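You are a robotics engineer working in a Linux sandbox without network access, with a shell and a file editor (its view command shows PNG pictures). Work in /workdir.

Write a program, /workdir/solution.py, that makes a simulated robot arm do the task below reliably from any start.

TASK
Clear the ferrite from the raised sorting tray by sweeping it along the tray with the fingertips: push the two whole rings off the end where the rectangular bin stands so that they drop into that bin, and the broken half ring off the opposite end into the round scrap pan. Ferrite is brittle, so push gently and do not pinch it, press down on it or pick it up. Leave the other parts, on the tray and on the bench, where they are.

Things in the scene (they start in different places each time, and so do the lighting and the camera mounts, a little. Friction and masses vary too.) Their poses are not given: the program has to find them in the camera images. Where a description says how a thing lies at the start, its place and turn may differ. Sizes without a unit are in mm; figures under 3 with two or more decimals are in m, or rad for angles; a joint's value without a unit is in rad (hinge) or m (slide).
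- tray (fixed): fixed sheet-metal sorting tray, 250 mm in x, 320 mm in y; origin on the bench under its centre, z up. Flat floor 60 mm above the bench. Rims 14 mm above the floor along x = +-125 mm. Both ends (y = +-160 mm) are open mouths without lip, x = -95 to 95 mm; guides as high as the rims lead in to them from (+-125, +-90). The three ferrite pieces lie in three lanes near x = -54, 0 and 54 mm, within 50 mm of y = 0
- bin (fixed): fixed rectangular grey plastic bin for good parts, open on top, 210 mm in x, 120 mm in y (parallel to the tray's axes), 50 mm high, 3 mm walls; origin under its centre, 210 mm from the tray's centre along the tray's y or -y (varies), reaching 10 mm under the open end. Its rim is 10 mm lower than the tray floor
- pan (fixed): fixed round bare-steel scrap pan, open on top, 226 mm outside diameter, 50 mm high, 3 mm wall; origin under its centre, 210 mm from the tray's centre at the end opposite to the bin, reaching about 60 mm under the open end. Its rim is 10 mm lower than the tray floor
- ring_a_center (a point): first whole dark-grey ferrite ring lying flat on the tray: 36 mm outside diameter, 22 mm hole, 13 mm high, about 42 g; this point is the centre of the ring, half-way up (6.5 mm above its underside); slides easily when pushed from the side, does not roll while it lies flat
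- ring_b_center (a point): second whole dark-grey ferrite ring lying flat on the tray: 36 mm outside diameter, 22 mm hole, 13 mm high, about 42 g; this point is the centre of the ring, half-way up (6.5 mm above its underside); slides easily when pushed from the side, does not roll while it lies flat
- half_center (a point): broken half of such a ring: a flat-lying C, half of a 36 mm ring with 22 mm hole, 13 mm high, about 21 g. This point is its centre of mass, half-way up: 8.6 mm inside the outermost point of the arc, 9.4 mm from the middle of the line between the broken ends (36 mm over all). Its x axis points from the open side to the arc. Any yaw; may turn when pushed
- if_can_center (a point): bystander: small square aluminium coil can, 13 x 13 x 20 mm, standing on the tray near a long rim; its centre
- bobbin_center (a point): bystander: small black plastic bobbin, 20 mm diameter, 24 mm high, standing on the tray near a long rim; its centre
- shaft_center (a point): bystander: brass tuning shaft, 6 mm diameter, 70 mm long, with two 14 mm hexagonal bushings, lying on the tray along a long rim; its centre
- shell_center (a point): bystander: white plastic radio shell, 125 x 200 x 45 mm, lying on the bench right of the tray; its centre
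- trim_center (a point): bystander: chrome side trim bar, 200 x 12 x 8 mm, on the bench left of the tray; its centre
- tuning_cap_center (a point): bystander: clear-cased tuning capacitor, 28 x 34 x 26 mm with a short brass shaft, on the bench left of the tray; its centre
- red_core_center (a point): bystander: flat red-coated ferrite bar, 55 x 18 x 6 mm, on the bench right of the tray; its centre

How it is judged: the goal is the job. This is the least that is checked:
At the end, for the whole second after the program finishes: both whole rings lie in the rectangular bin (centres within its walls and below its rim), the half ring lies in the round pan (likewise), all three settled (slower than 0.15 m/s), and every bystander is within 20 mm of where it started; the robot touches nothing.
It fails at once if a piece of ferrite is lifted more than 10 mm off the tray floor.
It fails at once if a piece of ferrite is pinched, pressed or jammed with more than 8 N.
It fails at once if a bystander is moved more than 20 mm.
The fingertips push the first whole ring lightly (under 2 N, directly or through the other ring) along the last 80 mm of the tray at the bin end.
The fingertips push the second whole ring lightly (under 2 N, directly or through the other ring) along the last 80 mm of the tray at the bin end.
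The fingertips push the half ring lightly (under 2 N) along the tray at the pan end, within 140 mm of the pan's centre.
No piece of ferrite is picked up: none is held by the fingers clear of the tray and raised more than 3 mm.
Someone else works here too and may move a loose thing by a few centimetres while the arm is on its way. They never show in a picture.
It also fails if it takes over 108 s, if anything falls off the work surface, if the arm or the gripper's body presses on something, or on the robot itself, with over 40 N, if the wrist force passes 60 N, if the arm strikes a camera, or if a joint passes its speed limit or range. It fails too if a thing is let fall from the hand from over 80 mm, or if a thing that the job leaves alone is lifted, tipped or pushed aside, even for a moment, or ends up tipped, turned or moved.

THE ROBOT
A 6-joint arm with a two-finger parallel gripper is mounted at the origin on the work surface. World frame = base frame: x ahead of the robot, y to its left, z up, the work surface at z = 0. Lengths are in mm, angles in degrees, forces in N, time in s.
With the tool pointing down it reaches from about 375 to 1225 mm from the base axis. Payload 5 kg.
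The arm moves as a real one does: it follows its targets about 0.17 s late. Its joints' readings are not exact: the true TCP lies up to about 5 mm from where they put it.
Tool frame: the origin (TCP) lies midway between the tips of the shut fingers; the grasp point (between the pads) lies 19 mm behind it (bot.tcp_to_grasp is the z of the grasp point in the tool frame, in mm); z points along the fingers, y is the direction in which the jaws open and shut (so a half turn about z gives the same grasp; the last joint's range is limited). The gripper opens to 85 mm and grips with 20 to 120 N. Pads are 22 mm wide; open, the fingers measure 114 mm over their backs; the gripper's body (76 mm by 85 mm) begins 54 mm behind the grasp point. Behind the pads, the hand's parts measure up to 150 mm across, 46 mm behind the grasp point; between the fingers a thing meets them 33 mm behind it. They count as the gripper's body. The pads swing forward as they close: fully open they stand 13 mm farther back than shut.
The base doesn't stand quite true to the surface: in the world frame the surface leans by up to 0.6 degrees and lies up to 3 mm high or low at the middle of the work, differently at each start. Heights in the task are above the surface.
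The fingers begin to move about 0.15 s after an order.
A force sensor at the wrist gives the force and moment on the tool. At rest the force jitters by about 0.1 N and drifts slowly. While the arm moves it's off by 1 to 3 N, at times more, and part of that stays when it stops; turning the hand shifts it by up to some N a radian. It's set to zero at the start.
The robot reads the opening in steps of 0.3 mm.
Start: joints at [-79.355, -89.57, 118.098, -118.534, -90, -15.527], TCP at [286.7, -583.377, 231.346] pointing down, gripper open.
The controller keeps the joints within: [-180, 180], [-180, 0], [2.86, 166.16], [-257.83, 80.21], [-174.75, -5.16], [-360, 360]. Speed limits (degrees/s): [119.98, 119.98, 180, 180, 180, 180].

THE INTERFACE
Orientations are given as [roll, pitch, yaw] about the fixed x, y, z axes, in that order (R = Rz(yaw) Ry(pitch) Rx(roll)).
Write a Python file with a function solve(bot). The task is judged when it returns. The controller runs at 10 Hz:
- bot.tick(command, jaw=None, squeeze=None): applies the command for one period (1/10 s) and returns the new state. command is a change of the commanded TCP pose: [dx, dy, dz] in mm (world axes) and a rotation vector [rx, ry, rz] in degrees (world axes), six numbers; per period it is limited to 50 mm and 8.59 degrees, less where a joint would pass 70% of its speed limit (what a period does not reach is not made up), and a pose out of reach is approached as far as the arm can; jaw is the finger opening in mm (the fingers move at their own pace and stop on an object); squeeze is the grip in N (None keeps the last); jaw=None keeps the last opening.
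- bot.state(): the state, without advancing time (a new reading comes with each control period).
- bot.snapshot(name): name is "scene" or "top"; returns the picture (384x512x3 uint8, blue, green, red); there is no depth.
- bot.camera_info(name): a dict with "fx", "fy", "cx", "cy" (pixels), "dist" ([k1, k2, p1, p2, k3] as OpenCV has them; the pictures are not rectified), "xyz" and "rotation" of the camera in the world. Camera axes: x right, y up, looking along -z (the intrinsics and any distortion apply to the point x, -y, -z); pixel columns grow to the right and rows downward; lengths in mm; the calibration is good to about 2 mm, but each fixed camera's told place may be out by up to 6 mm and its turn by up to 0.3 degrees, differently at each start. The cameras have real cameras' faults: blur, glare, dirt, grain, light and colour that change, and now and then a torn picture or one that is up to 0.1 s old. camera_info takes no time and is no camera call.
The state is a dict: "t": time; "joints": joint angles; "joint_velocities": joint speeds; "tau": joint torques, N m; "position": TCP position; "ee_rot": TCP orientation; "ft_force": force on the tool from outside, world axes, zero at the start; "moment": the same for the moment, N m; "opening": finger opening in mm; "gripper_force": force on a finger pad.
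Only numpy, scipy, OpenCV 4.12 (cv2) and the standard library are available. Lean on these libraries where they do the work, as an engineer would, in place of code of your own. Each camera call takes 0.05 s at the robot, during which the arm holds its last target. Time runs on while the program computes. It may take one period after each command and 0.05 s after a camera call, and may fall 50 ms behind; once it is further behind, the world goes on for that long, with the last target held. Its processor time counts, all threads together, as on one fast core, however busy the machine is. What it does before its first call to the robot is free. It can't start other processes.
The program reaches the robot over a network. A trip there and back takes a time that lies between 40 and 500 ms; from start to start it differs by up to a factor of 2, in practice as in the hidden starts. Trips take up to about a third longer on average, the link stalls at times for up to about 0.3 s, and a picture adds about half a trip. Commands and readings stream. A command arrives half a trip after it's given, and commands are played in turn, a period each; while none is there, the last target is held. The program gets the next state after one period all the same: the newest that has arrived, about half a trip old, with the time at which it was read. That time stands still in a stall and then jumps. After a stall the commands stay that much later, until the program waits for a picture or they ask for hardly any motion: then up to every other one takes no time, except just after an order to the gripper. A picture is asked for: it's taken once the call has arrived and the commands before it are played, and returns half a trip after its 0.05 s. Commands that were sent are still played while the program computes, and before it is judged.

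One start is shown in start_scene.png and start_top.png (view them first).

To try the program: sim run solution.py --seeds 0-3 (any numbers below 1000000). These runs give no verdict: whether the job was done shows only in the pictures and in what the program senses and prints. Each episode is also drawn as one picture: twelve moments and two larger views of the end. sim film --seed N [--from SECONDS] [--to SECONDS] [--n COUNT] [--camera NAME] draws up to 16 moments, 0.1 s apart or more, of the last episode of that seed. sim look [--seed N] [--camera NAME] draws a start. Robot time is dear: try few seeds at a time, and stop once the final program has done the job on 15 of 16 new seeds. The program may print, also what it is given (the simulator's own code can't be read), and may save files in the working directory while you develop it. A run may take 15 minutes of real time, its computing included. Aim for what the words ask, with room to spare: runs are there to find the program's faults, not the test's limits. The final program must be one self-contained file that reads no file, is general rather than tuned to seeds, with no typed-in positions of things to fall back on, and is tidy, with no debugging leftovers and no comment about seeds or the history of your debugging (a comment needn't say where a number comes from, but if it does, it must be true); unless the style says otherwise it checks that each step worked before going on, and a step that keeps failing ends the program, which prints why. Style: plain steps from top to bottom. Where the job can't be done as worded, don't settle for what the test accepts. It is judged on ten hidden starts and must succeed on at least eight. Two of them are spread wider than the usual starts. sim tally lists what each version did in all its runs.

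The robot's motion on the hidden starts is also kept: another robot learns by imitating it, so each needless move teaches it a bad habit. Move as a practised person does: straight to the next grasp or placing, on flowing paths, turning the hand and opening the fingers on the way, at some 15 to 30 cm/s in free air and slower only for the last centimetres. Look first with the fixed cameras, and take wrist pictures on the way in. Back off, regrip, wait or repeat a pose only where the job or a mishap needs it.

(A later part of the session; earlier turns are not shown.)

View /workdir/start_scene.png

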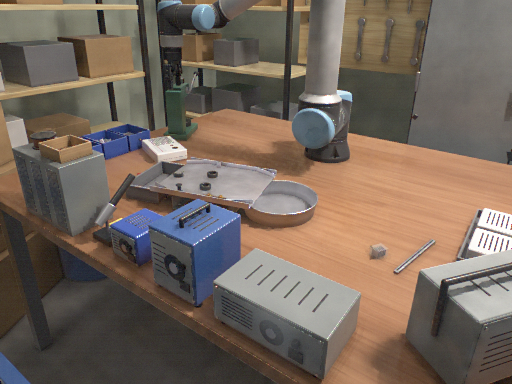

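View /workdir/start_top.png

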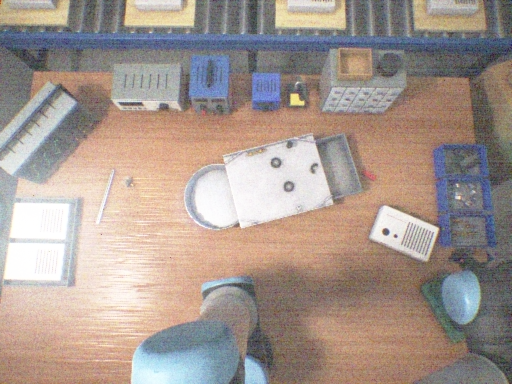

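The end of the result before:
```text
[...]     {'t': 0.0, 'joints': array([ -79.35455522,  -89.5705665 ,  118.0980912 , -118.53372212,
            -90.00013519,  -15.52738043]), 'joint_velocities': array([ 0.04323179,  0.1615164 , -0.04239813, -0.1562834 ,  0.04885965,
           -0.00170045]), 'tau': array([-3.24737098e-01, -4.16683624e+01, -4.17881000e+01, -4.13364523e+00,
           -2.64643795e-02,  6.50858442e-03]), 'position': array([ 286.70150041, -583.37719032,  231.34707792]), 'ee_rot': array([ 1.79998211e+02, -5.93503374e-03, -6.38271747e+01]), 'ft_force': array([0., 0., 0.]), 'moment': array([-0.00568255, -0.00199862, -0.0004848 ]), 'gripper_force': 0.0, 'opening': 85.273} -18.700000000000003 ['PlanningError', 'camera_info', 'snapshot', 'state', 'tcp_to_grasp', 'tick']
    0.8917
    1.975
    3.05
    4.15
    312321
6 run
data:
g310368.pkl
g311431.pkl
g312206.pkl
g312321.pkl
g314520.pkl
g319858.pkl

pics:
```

```bash
cd /workdir; cat > viz.py <<'E'
import numpy as np, cv2, pickle, glob
from scipy.spatial.transform import Rotation as Rot
def proj(info,P):
    R=Rot.from_euler('xyz',info['rotation'],degrees=True).as_matrix()@np.diag([1,-1,-1])
    K=np.array([[info['fx'],0,info['cx']],[0,info['fy'],info['cy']],[0,0,1]])
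    q=(P.reshape(-1,3)-info['xyz'])@R
    return cv2.projectPoints(q,np.zeros(3),np.zeros(3),K,np.array(info['dist'],float))[0].reshape(P.shape[:-1]+(2,)).astype(np.float32)
if __name__=='__main__':
  fs=['319858','312206','311431','314520','310368','312321']
  rows=[];raw=[]
  for f in fs:
    info,ims=pickle.load(open(f'data/g{f}.pkl','rb'))
    X,Y=np.meshgrid(np.arange(880,380,-1.),np.arange(400,-400,-1.),indexing='ij')
    P=np.dstack([X,Y,X*0+62])
    rows.append(np.hstack([cv2.remap(ims[n][0] if n=='scene' else np.mean(ims[n],0).astype(np.uint8),proj(info[n],P),None,cv2.INTER_CUBIC) for n in ('top','scene')]))
    raw.append(np.hstack([ims['top'][0],ims['scene'][0]]))
  cv2.imwrite('a.png',np.vstack(rows[:3]));cv2.imwrite('b.png',np.vstack(rows[3:]))
  cv2.imwrite('c.png',np.vstack([np.hstack(raw[i:i+2]) for i in (0,2,4)]))
E
python3 viz.py
```

View /workdir/a.png

View /workdir/b.png

View /workdir/c.png

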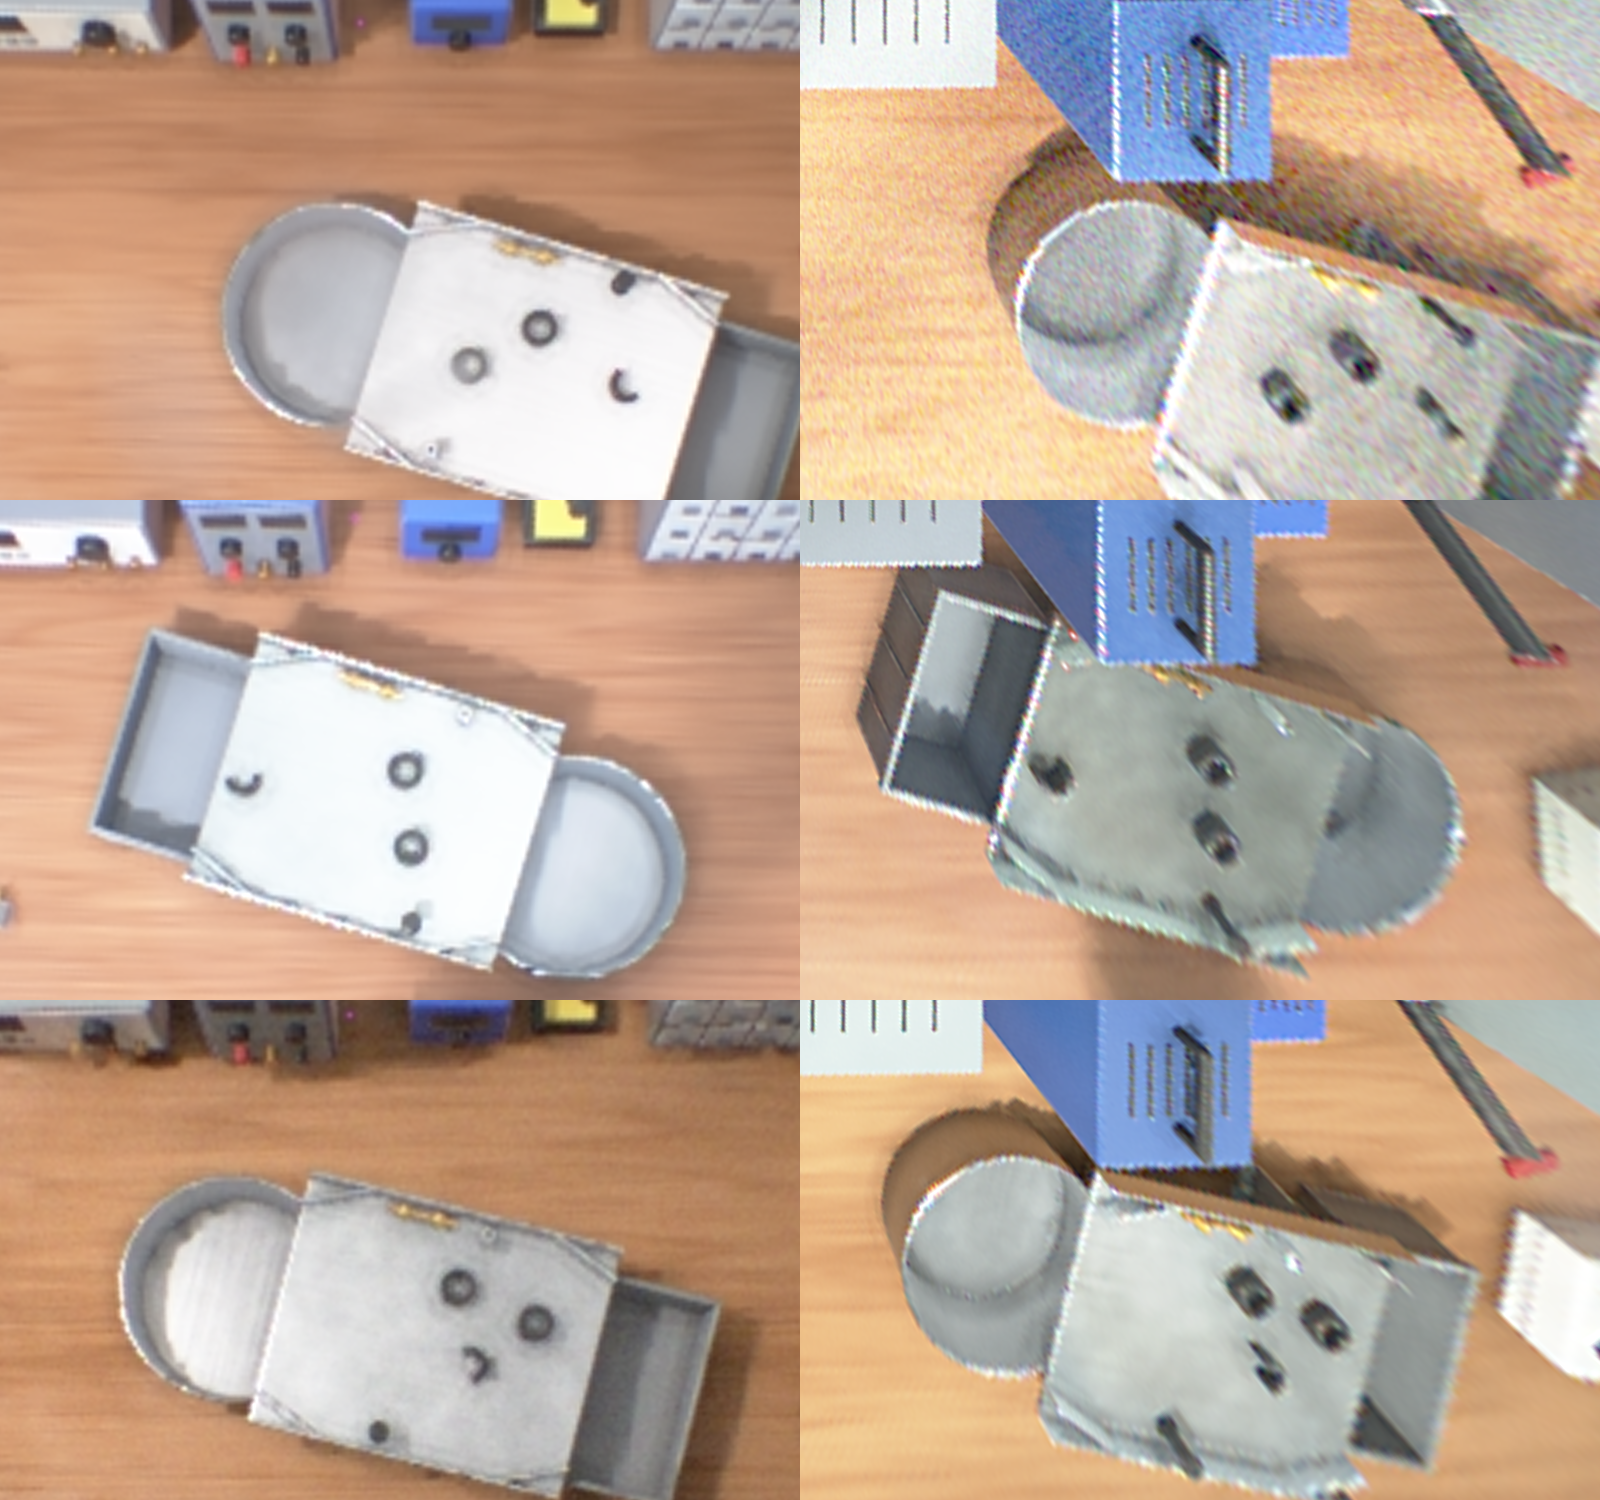

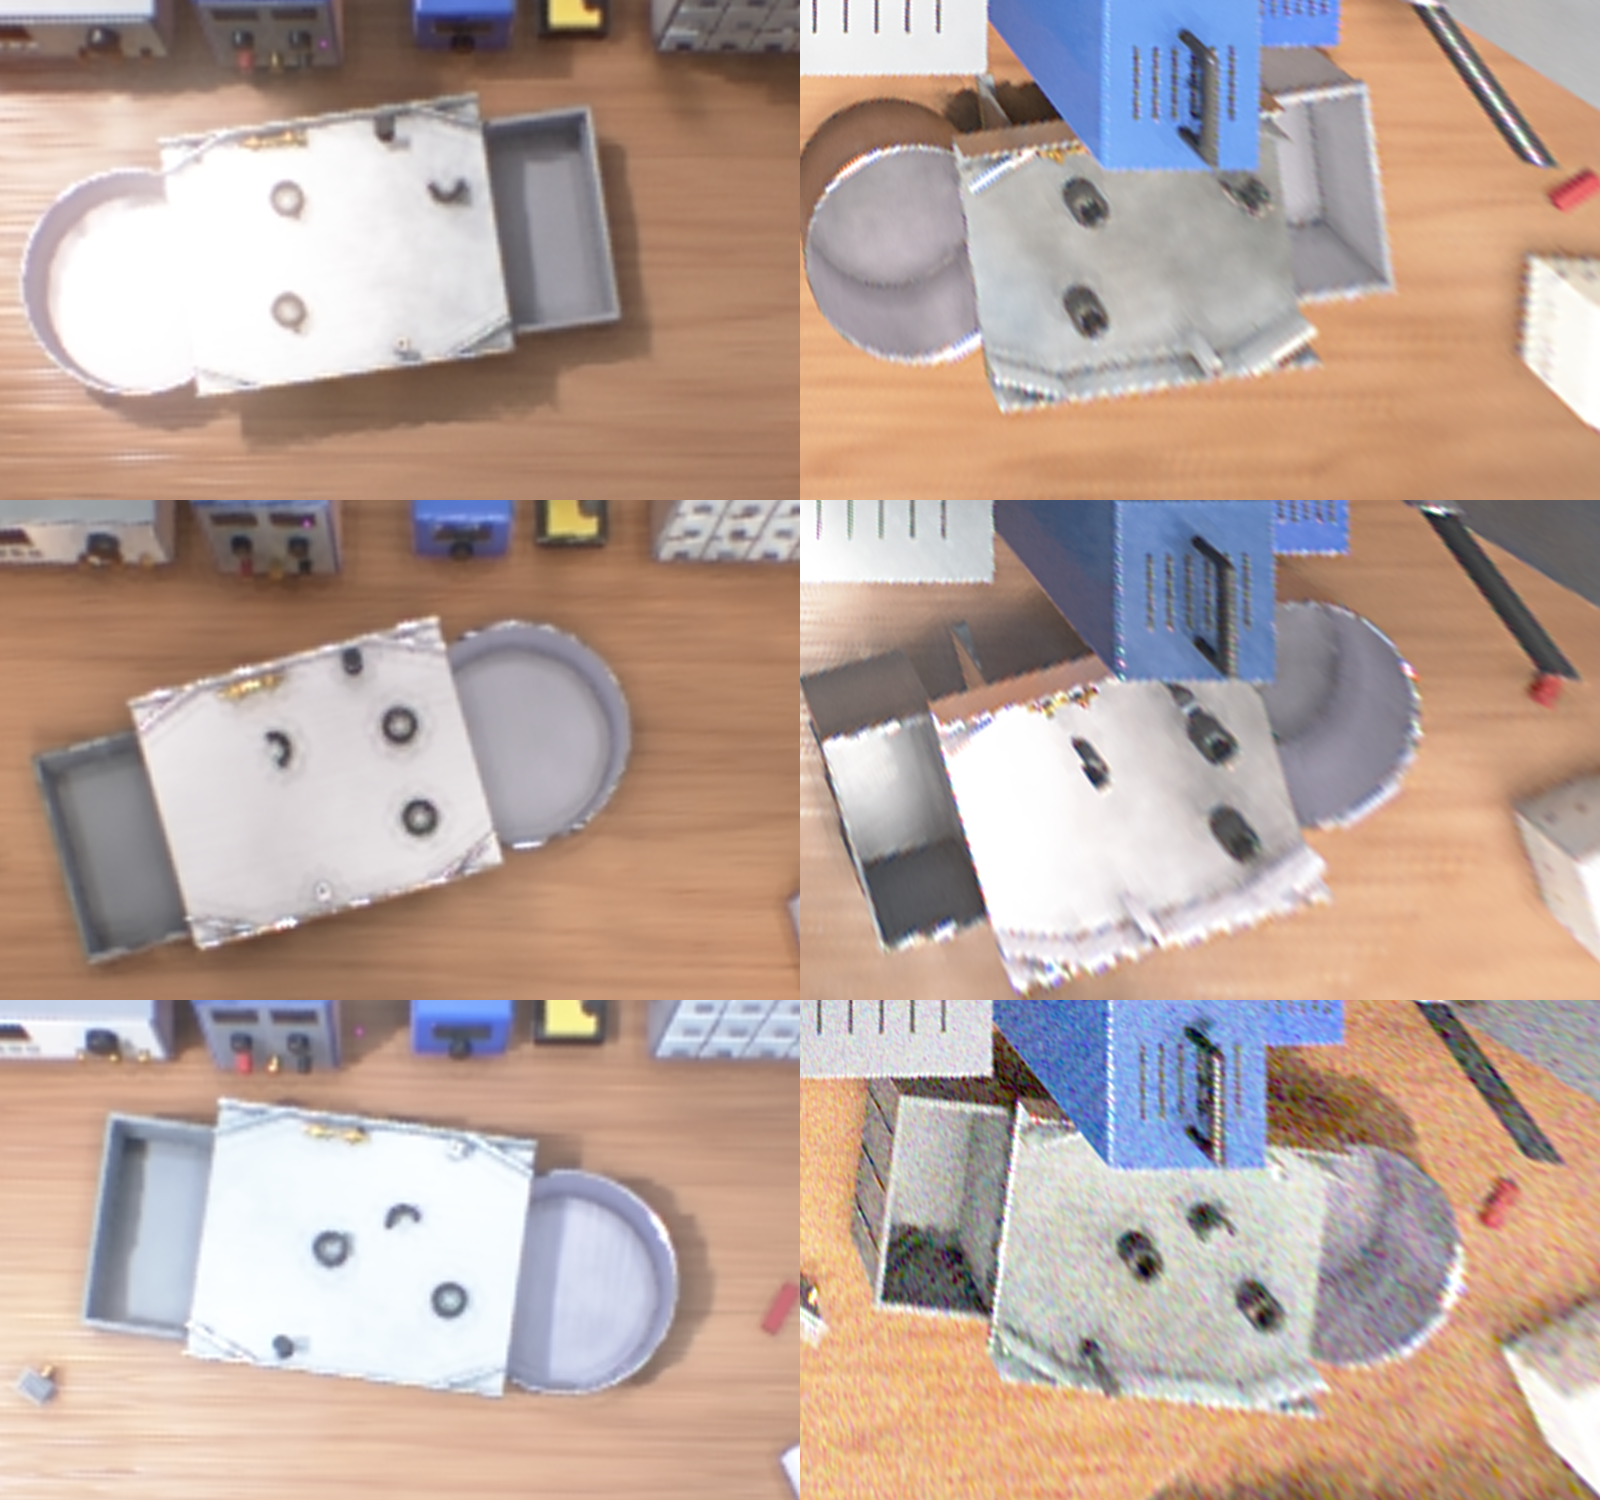

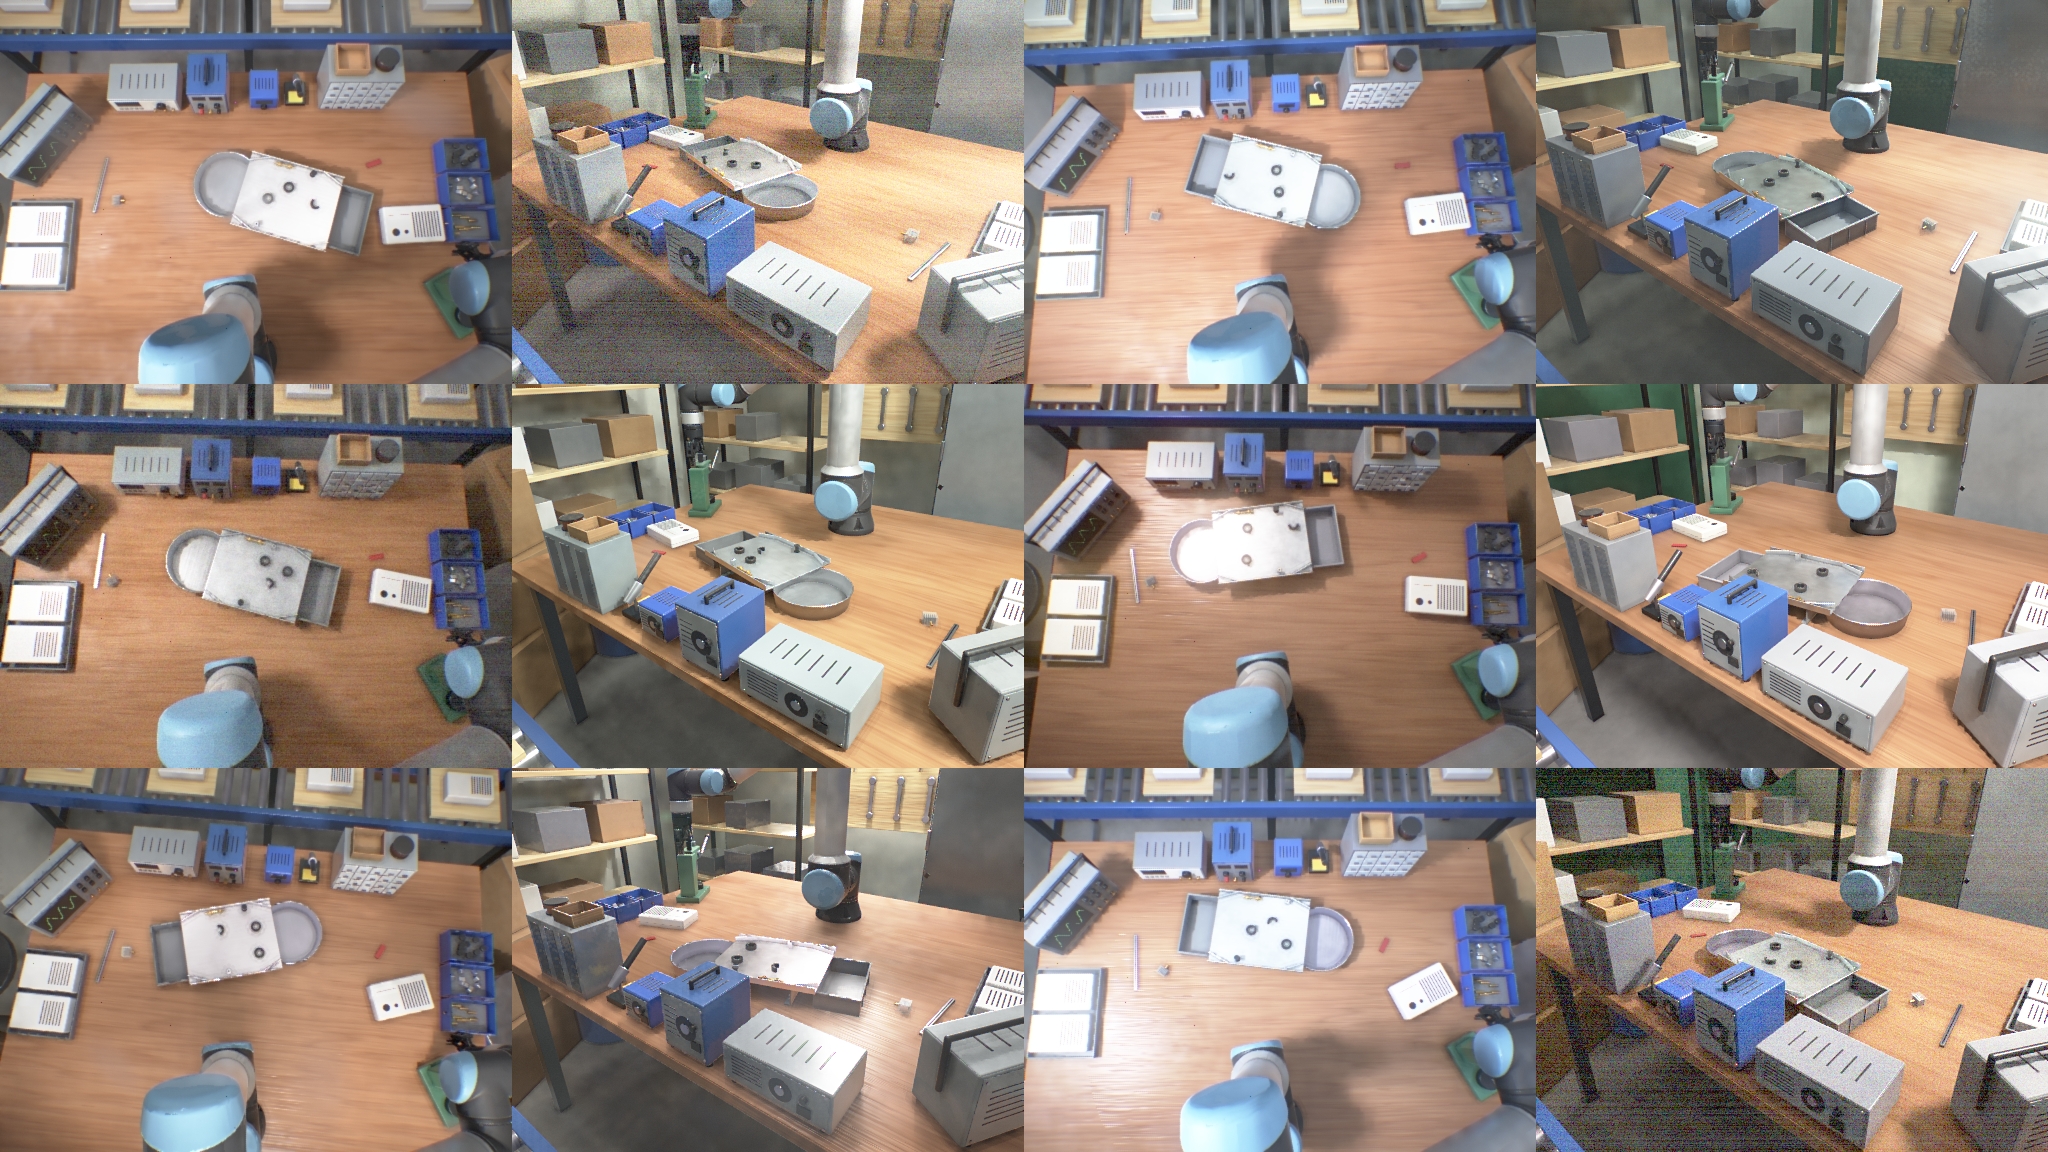

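```bash
cd /workdir; cat > per.py <<'E'
import cv2, numpy as np
from scipy.optimize import minimize
from scipy.spatial.transform import Rotation
cv2.setNumThreads(1)
FLOOR=60.
class Camera:
    def __init__(s,info):
        s.xyz=np.array(info['xyz'],float)
        s.R=Rotation.from_euler('xyz',info['rotation'],degrees=True).as_matrix()@np.diag([1,-1,-1])
        s.f=np.array([info['fx'],info['fy']]);s.c=np.array([info['cx'],info['cy']]);s.dist=np.array(info['dist'],float)
    def project(s,P):
        q=(P-s.xyz)@s.R
        x,y=q[...,0]/q[...,2],q[...,1]/q[...,2]
        k1,k2,p1,p2,k3=s.dist; r=x*x+y*y; g=1+r*(k1+r*(k2+r*k3))
        return (np.stack([x*g+2*p1*x*y+p2*(r+2*x*x),y*g+p1*(r+2*y*y)+2*p2*x*y],-1)*s.f+s.c).astype(np.float32)
def rot(a): return np.array([[np.cos(a),-np.sin(a)],[np.sin(a),np.cos(a)]])
def to_world(pose,P):
    P=np.array(P,float); P[...,:2]=P[...,:2]@rot(pose[2]).T+pose[:2]; return P
def outline():
    pts=[];nrm=[]
    def edge(a,b,z,n):
        k=int(np.hypot(*np.subtract(a,b))/8)
        for p in np.linspace(a,b,k): pts.append([*p,z]);nrm.append([*n,0])
    for s in(-1,1):
        edge((s*126,-155),(s*126,155),70,(s,0))
        edge((s*105,170),(s*105,265),50,(s,0))
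        edge((s*110,160),(s*126,160),60,(0,1));edge((s*108,-160),(s*126,-160),60,(0,-1))
    edge((-100,270),(100,270),50,(0,1))
    for a in np.radians(np.arange(-108,109,4)):
        n=np.array([np.sin(a),-np.cos(a)]);pts.append([*(113*n+(0,-210)),50]);nrm.append([*n,0])
    return np.array(pts),np.array(nrm)
def find_tray(cam,img):
    b=cv2.GaussianBlur(img.astype(np.float32),(0,0),0.8)
    wood=(b[...,2]-b[...,0])/(b.sum(2)+30)
    step=6.
    X,Y=np.meshgrid(np.arange(150,1050,step),np.arange(-650,650,step),indexing='ij')
    plan=cv2.remap(wood,cam.project(np.dstack([X,Y,X*0+55])),None,cv2.INTER_LINEAR,borderMode=cv2.BORDER_REPLICATE)
    lev=np.percentile(plan,65)
    plan=np.clip(plan,0,lev)
    pts,nrm=outline();best=(-1e9,)
    h=58
    for a in np.radians(np.r_[-48:49:4,132:229:4]):
        T=np.zeros((2*h+1,2*h+1),np.float32)
        for d,w in((-18,-1),(-8,-1),(8,1),(18,1)):
            ij=np.rint((pts+d*nrm)[:,:2]@rot(a).T/step).astype(int)+h
            np.add.at(T,(ij[:,0],ij[:,1]),w)
        sc=cv2.filter2D(plan,-1,T,borderType=cv2.BORDER_REPLICATE)
        i=np.unravel_index(sc.argmax(),sc.shape)
        if sc[i]>best[0]: best=(sc[i],X[i],Y[i],a)
    wood=np.clip(wood,-0.02,lev)
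    def cost(v):
        p=np.array([v[0],v[1],v[2]/200])
        P=to_world(p,pts[None]+np.array([-6,-3,3,6])[:,None,None]*nrm[None])
        w=cv2.remap(wood,cam.project(P),None,cv2.INTER_LINEAR)
        return float((w[:2]-w[2:]).mean()/lev)
    v=np.array([best[1],best[2],best[3]*200])
    r=minimize(cost,v,method='Nelder-Mead',options=dict(initial_simplex=v+np.vstack([np.zeros(3),5*np.eye(3)]),xatol=.2,fatol=1e-3))
    return np.array([r.x[0],r.x[1],r.x[2]/200]),-r.fun
E
cat > t1.py <<'E'
from per import *
import pickle,time
out=[]
for f in ['319858','312206','311431','314520','310368','312321']:
    info,ims=pickle.load(open(f'data/g{f}.pkl','rb'))
    cam=Camera(info['top'])
    for im in ims['top'][:2]:
        t=time.time();p,q=find_tray(cam,im);print(p[:2].round(1),np.degrees(p[2]).round(1),round(q,2),round(time.time()-t,2))
    X,Y=np.meshgrid(np.arange(-150,150.),np.arange(-340,300.),indexing='ij')
    row=[]
    for n in('top','scene'):
        o=cv2.remap(ims[n][0],Camera(info[n]).project(to_world(p,np.dstack([X,Y,X*0+60]))),None,cv2.INTER_CUBIC)
        cv2.rectangle(o,(180,25),(500,275),(0,255,0),1)
        for x in(-54,0,54):cv2.line(o,(170,150+x),(190,150+x),(0,0,255))
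        row.append(o)
    out.append(np.hstack(row))
cv2.imwrite('a.png',np.vstack(out))
E
python3 t1.py
```

View /workdir/a.png

```text
[ 507.9 -135. ] 163.2 0.49 0.34
[ 508.2 -135.2] 163.2 0.49 0.34
[577.   26.1] -17.1 0.61 0.33
[577.   26.1] -17.1 0.61 0.31
[542.9 -34.6] 165.8 0.51 0.33
[543.  -34.3] 165.8 0.52 0.32
[632.   60.9] 188.5 0.36 0.31
[631.9  60.9] 188.5 0.36 0.21
[595.3  83.8] 15.3 0.53 0.22
[595.4  83.8] 15.3 0.53 0.22
[631.3  40.9] -8.3 0.69 0.21
[631.2  41. ] -8.2 0.69 0.27
```

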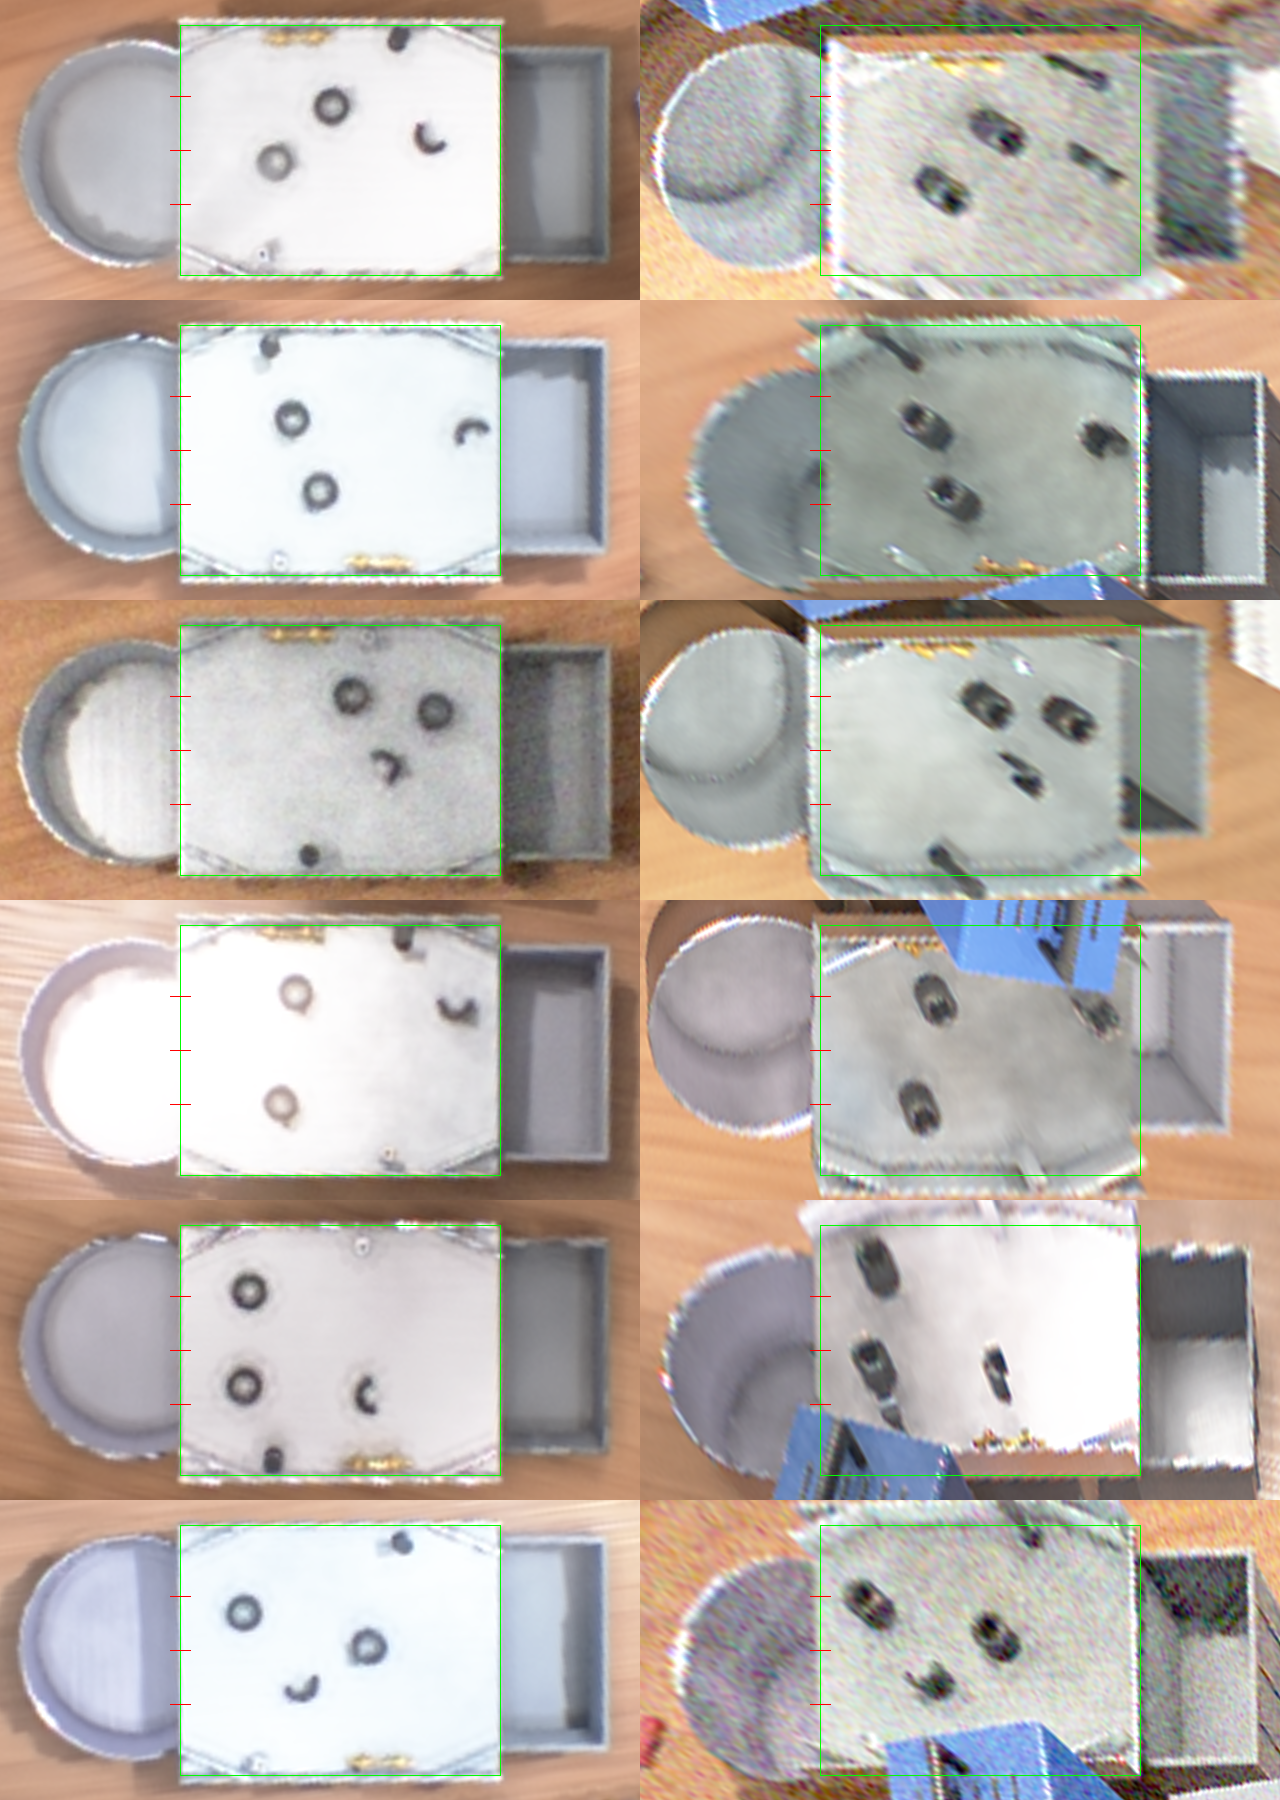

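```bash
cd /workdir; cat >> per.py <<'E'

RES=2.
GX,GY=np.meshgrid(np.arange(-140,141,RES),np.arange(-190,191,RES),indexing='ij')
def ring_parts(a0,span):
    a=a0+np.linspace(0,span,int(round(span/np.pi*6))+1)
    return np.array([[[r*np.cos(t),r*np.sin(t),z] for t in a[i:i+2] for r in(11,18) for z in(FLOOR,FLOOR+13)] for i in range(len(a)-1)])
def half_parts(yaw):
    return ring_parts(yaw-np.pi/2,np.pi)-[9.4*np.cos(yaw),9.4*np.sin(yaw),0]
class View:
    def __init__(s,cam,pose):
        s.cam,s.pose=cam,pose
        s.map=cam.project(to_world(pose,np.dstack([GX,GY,GX*0+FLOOR+6.5])))
        s.T={'ring':[s.template(ring_parts(0,2*np.pi))],'half':[s.template(half_parts(a)) for a in np.arange(16)*np.pi/8]}
    def sil(s,parts):
        uv=s.cam.project(to_world(s.pose,parts));o=np.floor(uv.reshape(-1,2).min(0))-4
        w,h=(np.ceil(uv.reshape(-1,2).max(0))+5-o).astype(int)
        im=np.zeros((h*8,w*8),np.uint8)
        for p in uv: cv2.fillConvexPoly(im,cv2.convexHull(np.rint((p-o+.5)*8-.5).astype(np.int32)),255)
        im=cv2.GaussianBlur(cv2.resize(im,(w,h),interpolation=cv2.INTER_AREA).astype(np.float32)/255,(0,0),.7)
        return cv2.remap(im,(s.map-o).astype(np.float32),None,cv2.INTER_LINEAR)
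    def template(s,parts):
        i,j=GX.shape[0]//2,GX.shape[1]//2
        return s.sil(parts)[i-20:i+21,j-20:j+21]
    def dark(s,img):
        g=cv2.remap(cv2.cvtColor(img,cv2.COLOR_BGR2GRAY),s.map,None,cv2.INTER_CUBIC)
        return 1-g/(cv2.medianBlur(g,41)+1.).astype(np.float32)
def ncc(D,T,W):
    M=(cv2.dilate((T>.4).astype(np.uint8),cv2.getStructuringElement(cv2.MORPH_ELLIPSE,(9,9)))).astype(np.float32)
    f=lambda a,k:cv2.filter2D(a,-1,k,borderType=cv2.BORDER_CONSTANT)
    n=f(W,M)+1e-3;d=f(W*D,M);t=f(W,T*M)
    return (f(W*D,T*M)-d*t/n)/np.sqrt(np.maximum(f(W*D*D,M)-d*d/n+n*.03**2,1e-6)*np.maximum(f(W,T*T*M)-t*t/n,1))
def find_pieces(v,img):
    D=v.dark(img);W=((abs(GX)<115)&(abs(GY)<157)).astype(np.float32)
    ok=(abs(GX)<95)&(abs(GY)<155);out=[]
    for kind in('ring','ring','half'):
        S=np.array([ncc(D,T,W) for T in v.T[kind]])*ok
        k,i,j=np.unravel_index(S.argmax(),S.shape)
        out.append((kind,np.array([GX[i,j],GY[i,j]]),k*np.pi/8,S[k,i,j]))
        ok=ok&(np.hypot(GX-GX[i,j],GY-GY[i,j])>26)
    return out
E
cat > t2.py <<'E'
from per import *
import pickle,time
for f in ['319858','312206','311431','314520','310368','312321']:
    info,ims=pickle.load(open(f'data/g{f}.pkl','rb'))
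    p,q=find_tray(Camera(info['top']),ims['top'][0])
    for n in ('top','scene'):
        t=time.time();v=View(Camera(info[n]),p)
        print(f,n,[(k,x.tolist(),int(np.degrees(a)),round(float(s),2)) for k,x,a,s in find_pieces(v,ims[n][0])],round(time.time()-t,2))
E
python3 t2.py
cat per.py > probe.py; cat >> probe.py <<'E'
import pickle
def solve(bot):
    info={n:bot.camera_info(n) for n in("top","scene")}
    log=[];shots=[]
    def snap(tag):
        a,b=bot.snapshot('top'),bot.snapshot('scene');shots.append((tag,a,b,bot.state()))
    snap('start')
    pose,q=find_tray(Camera(info['top']),shots[0][1]);v=View(Camera(info['top']),pose);P=find_pieces(v,shots[0][1]);print(pose,P)
    s=bot.state();cur=np.r_[s['position'],s['ee_rot'][2]]
    def tick(t,jaw=None):
        d=t-cur;cur[:]=t;s=bot.tick([*d[:3],0,0,d[3]],jaw);log.append((t.copy(),s));return s
    def go(t,T,jaw=None):
        a=cur.copy();n=int(T*10)
        for u in np.arange(1,n+1)/n: tick(a+(t-a)*(3*u*u-2*u**3),jaw)
    yaw=(np.degrees(pose[2])+90)%180-180
    r=min(P[:2],key=lambda p:p[1][1])[1]
    W=lambda x,y,z:np.r_[to_world(pose,[x,y,z]),yaw]
    go((cur+W(r[0],r[1]-42,260))/2,1.6,22);snap('mid')
    go(W(r[0],r[1]-42,110),1.8,22);snap('hover')
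    go(W(r[0],r[1]-42,72),.8);snap('low')
    f0=bot.state()['ft_force'][2];hit=False
    for i in range(110):
        s=tick(cur-[0,0,.2,0]);
        if s['ft_force'][2]-f0>4: break
    for i in range(8): tick(cur.copy())
    z=cur[2];snap('touch')
    for c,s in log[-24:]: print(round(s['t'],2),c[2].round(2),s['position'][2].round(2),s['ft_force'].round(1),s['opening'])
    go(cur+[0,0,5,0],.4)
    go(W(r[0],155,cur[2]),3);snap('end')
    go(cur+[0,0,60,0],.8,12);snap('up')
    go(W(0,0,130),1);snap('centre')
    go(np.r_[pose[0]-50,-400,230,yaw],2);snap('away')
    k=int(abs(info['top']['xyz'][0]*1000))
    pickle.dump((info,pose,shots,log),open(f'/workdir/data/p{k}.pkl','wb'))
E
sim run probe.py --seeds 0-2
```

```text
319858 top [('ring', [-42.0, -8.0], 0, 0.93), ('ring', [12.0, -64.0], 0, 0.9), ('half', [-8.0, 86.0], 315, 0.95)] 0.32
319858 scene [('ring', [-28.0, 4.0], 0, 0.87), ('ring', [32.0, -50.0], 0, 0.86), ('half', [6.0, 98.0], 315, 0.8)] 0.26
312206 top [('ring', [40.0, -22.0], 0, 0.93), ('ring', [-32.0, -48.0], 0, 0.89), ('half', [-22.0, 128.0], 202, 0.93)] 0.26
312206 scene [('ring', [-14.0, -42.0], 0, 0.83), ('ring', [60.0, -12.0], 0, 0.81), ('half', [-2.0, 136.0], 202, 0.9)] 0.25
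311431 top [('ring', [-52.0, 12.0], 0, 0.89), ('ring', [-36.0, 94.0], 0, 0.87), ('half', [16.0, 50.0], 112, 0.87)] 0.27
311431 scene [('ring', [-54.0, -6.0], 0, 0.92), ('ring', [-40.0, 74.0], 0, 0.91), ('half', [14.0, 32.0], 112, 0.88)] 0.26
314520 top [('ring', [-54.0, -44.0], 0, 0.9), ('ring', [56.0, -58.0], 0, 0.87), ('half', [-36.0, 116.0], 0, 0.91)] 0.26
314520 scene [('ring', [46.0, -66.0], 0, 0.92), ('ring', [-60.0, -50.0], 0, 0.9), ('half', [-46.0, 108.0], 0, 0.82)] 0.26
310368 top [('ring', [34.0, -96.0], 0, 0.96), ('ring', [-60.0, -90.0], 0, 0.94), ('half', [44.0, 24.0], 270, 0.93)] 0.25
310368 scene [('ring', [-68.0, -96.0], 0, 0.94), ('ring', [30.0, -98.0], 0, 0.91), ('half', [36.0, 20.0], 270, 0.9)] 0.24
312321 top [('ring', [-38.0, -96.0], 0, 0.92), ('ring', [-6.0, 26.0], 0, 0.9), ('half', [40.0, -38.0], 22, 0.94)] 0.25
312321 scene [('ring', [-34.0, -98.0], 0, 0.91), ('ring', [-4.0, 24.0], 0, 0.88), ('half', [44.0, -38.0], 22, 0.91)] 0.29
seed 0: ran (29.55 s, 0.18 s of it while the program computed)
  peaks (forces smoothed over 0.04 s; joint_speed as a share of its limit): {'wrist_N': 54.68, 'joint_speed': 0.26}
  printed:
    [ 507.88515077 -135.04398339    2.84864377] [('ring', array([-42.,  -8.]), np.float64(0.0), np.float32(0.9305386)), ('ring', array([ 12., -64.]), np.float64(0.0), np.float32(0.90296745)), ('half', array([-8., 86.]), np.float64(5.497787143782138), np.float32(0.9485565))]
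    13.28 62.2 63.18 [ 4.8 -2.8 -0.2] 21.873
    13.38 62.0 62.98 [ 4.9 -2.8  0. ] 21.873
    13.47 61.8 62.78 [ 4.5 -3.   0.1] 21.873
    13.55 61.6 62.63 [ 4.7 -2.8  0.1] 21.873
    13.68 61.4 62.38 [ 4.7 -2.7  0.2] 21.873
    13.76 61.2 62.21 [ 4.7 -2.9  0.1] 21.873
    13.88 61.0 61.98 [ 4.6 -2.8  0.2] 21.873
    13.97 60.8 61.8 [ 4.5 -2.9  0.2] 21.873
    14.07 60.6 61.6 [ 4.6 -2.7  0.2] 21.873
    14.17 60.4 61.4 [ 4.6 -2.6  0.3] 21.873
    14.28 60.2 61.18 [ 4.7 -2.9  0.2] 21.873
    14.35 60.0 61.03 [ 4.7 -2.9  0.3] 21.873
    14.47 59.8 60.8 [ 4.7 -3.   0.2] 21.873
    14.57 59.6 60.58 [ 4.7 -2.9  0.3] 21.873
    14.67 59.4 60.4 [ 4.6 -3.   0.6] 21.873
    14.76 59.2 60.3 [ 0.5 -1.6  8.6] 21.873
    14.88 59.2 60.24 [-5.  -0.  18.6] 21.873
    14.97 59.2 60.19 [-9.5  1.3 27. ] 21.873
    15.07 59.2 60.14 [-13.7   2.6  34.5] 21.873
    15.18 59.2 60.09 [-18.4   3.9  43.6] 21.873
    15.26 59.2 60.07 [-20.3   4.3  46.4] 22.19
    15.38 59.2 60.07 [-20.8   4.5  47.4] 22.19
    15.47 59.2 60.07 [-20.9   4.4  47.5] 22.19
    15.57 59.2 60.07 [-20.9   4.6  47.8] 22.19
seed 1: ran (30.26 s, 0.2 s of it while the program computed)
  peaks (forces smoothed over 0.04 s; joint_speed as a share of its limit): {'wrist_N': 44.12, 'joint_speed': 0.25}
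  printed:
    [ 5.77012114e+02  2.61181829e+01 -2.97728932e-01] [('ring', array([ 40., -22.]), np.float64(0.0), np.float32(0.92819655)), ('ring', array([-32., -48.]), np.float64(0.0), np.float32(0.8942686)), ('half', array([-22., 128.]), np.float64(3.5342917352885173), np.float32(0.93436897))]
    14.36 59.8 60.75 [-3.8 -0.9  0.3] 21.873
    14.46 59.6 60.55 [-3.7 -0.7 -0.1] 21.873
    14.56 59.4 60.35 [-3.6 -0.7  0.1] 21.873
    14.66 59.2 60.15 [-3.6 -0.8 -0. ] 21.873
    14.75 59.0 59.97 [-3.4 -1.1  0. ] 21.873
    14.85 58.8 59.77 [-3.7 -0.8  0.3] 21.873
    14.96 58.6 59.55 [-3.5 -0.9 -0. ] 21.873
    15.06 58.4 59.35 [-3.3 -0.8 -0. ] 21.873
    15.16 58.2 59.15 [-3.5 -0.8  0.2] 21.873
    15.25 58.0 58.97 [-3.6 -0.8 -0.1] 21.873
    15.36 57.8 58.75 [-3.6 -0.9  0. ] 21.873
    15.44 57.6 58.58 [-3.4 -1.   0.5] 21.873
    15.56 57.4 58.35 [-3.6 -1.1  0.2] 21.873
    15.66 57.2 58.15 [-3.5 -0.9  0.1] 21.873
    15.75 57.0 57.97 [-3.8 -0.8 -0.1] 21.873
    15.85 56.8 57.8 [-5.5 -0.   5.1] 21.873
    15.94 56.8 57.74 [-9.1  1.2 12.5] 21.873
    16.06 56.8 57.68 [-13.5   2.6  20.9] 21.873
    16.15 56.8 57.63 [-16.8   4.2  28.2] 22.19
    16.26 56.8 57.58 [-20.8   5.3  35.8] 22.19
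    16.35 56.8 57.56 [-22.2   5.8  38.1] 22.19
    16.46 56.8 57.56 [-22.7   5.8  38.8] 22.19
    16.56 56.8 57.56 [-22.7   6.   38.8] 22.19
    16.65 56.8 57.55 [-22.6   6.1  39.2] 22.19
seed 2: ran (34.28 s, 0.19 s of it while the program computed)
  peaks (forces smoothed over 0.04 s; joint_speed as a share of its limit): {'wrist_N': 55.95, 'joint_speed': 0.25}
  printed:
    [542.88103637 -34.64199392   2.89343255] [('ring', array([-52.,  12.]), np.float64(0.0), np.float32(0.8916033)), ('ring', array([-36.,  94.]), np.float64(0.0), np.float32(0.8691254)), ('half', array([16., 50.]), np.float64(1.9634954084936207), np.float32(0.87453544))]
    16.18 58.8 60.06 [-1.  -1.   0.2] 21.873
    16.29 58.6 59.85 [-0.9 -0.8  0.1] 21.873
    16.4 58.4 59.63 [-0.7 -0.8  0.1] 21.873
    16.51 58.2 59.42 [-0.8 -0.9  0.4] 21.873
    16.6 58.0 59.23 [-0.9 -0.9  0.3] 21.873
    16.71 57.8 59.01 [-0.9 -0.9  0.2] 21.873
    16.79 57.6 58.85 [-0.8 -1.   0.1] 21.873
    16.79 57.4 58.85 [-0.8 -1.   0.1] 21.873
    16.98 57.2 58.47 [-1.  -0.8 -0. ] 21.873
    17.11 57.0 58.22 [-1.  -0.9 -0. ] 21.873
    17.18 56.8 58.1 [-1.2 -1.   0. ] 21.873
    17.3 56.6 57.88 [-1.1 -0.8  0.1] 21.873
    17.38 56.4 57.7 [-1.1 -0.7  0.2] 21.873
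    17.5 56.2 57.43 [-0.7 -1.  -0. ] 21.873
    17.61 56.0 57.25 [-2.8 -0.5  4. ] 21.873
    17.71 55.8 57.19 [-6.4 -0.1 10.6] 21.873
    17.8 55.8 57.14 [-10.    0.8  16.8] 21.873
    17.9 55.8 57.09 [-14.2   1.9  23.6] 21.873
    18.0 55.8 57.05 [-17.6   2.5  30.3] 21.873
    18.1 55.8 57.01 [-21.5   3.6  37. ] 21.873
    18.18 55.8 56.97 [-24.7   4.1  42.6] 21.873
    18.29 55.8 56.94 [-27.3   4.6  47.2] 22.19
    18.4 55.8 56.94 [-27.8   4.9  48.1] 22.19
    18.5 55.8 56.94 [-28.3   5.1  48.4] 22.19
seed 0 drawn, picture: /workdir/pics/film_9_0.png
seed 1 drawn, picture: /workdir/pics/film_9_1.png
seed 2 drawn, picture: /workdir/pics/film_9_2.png
3 run
```

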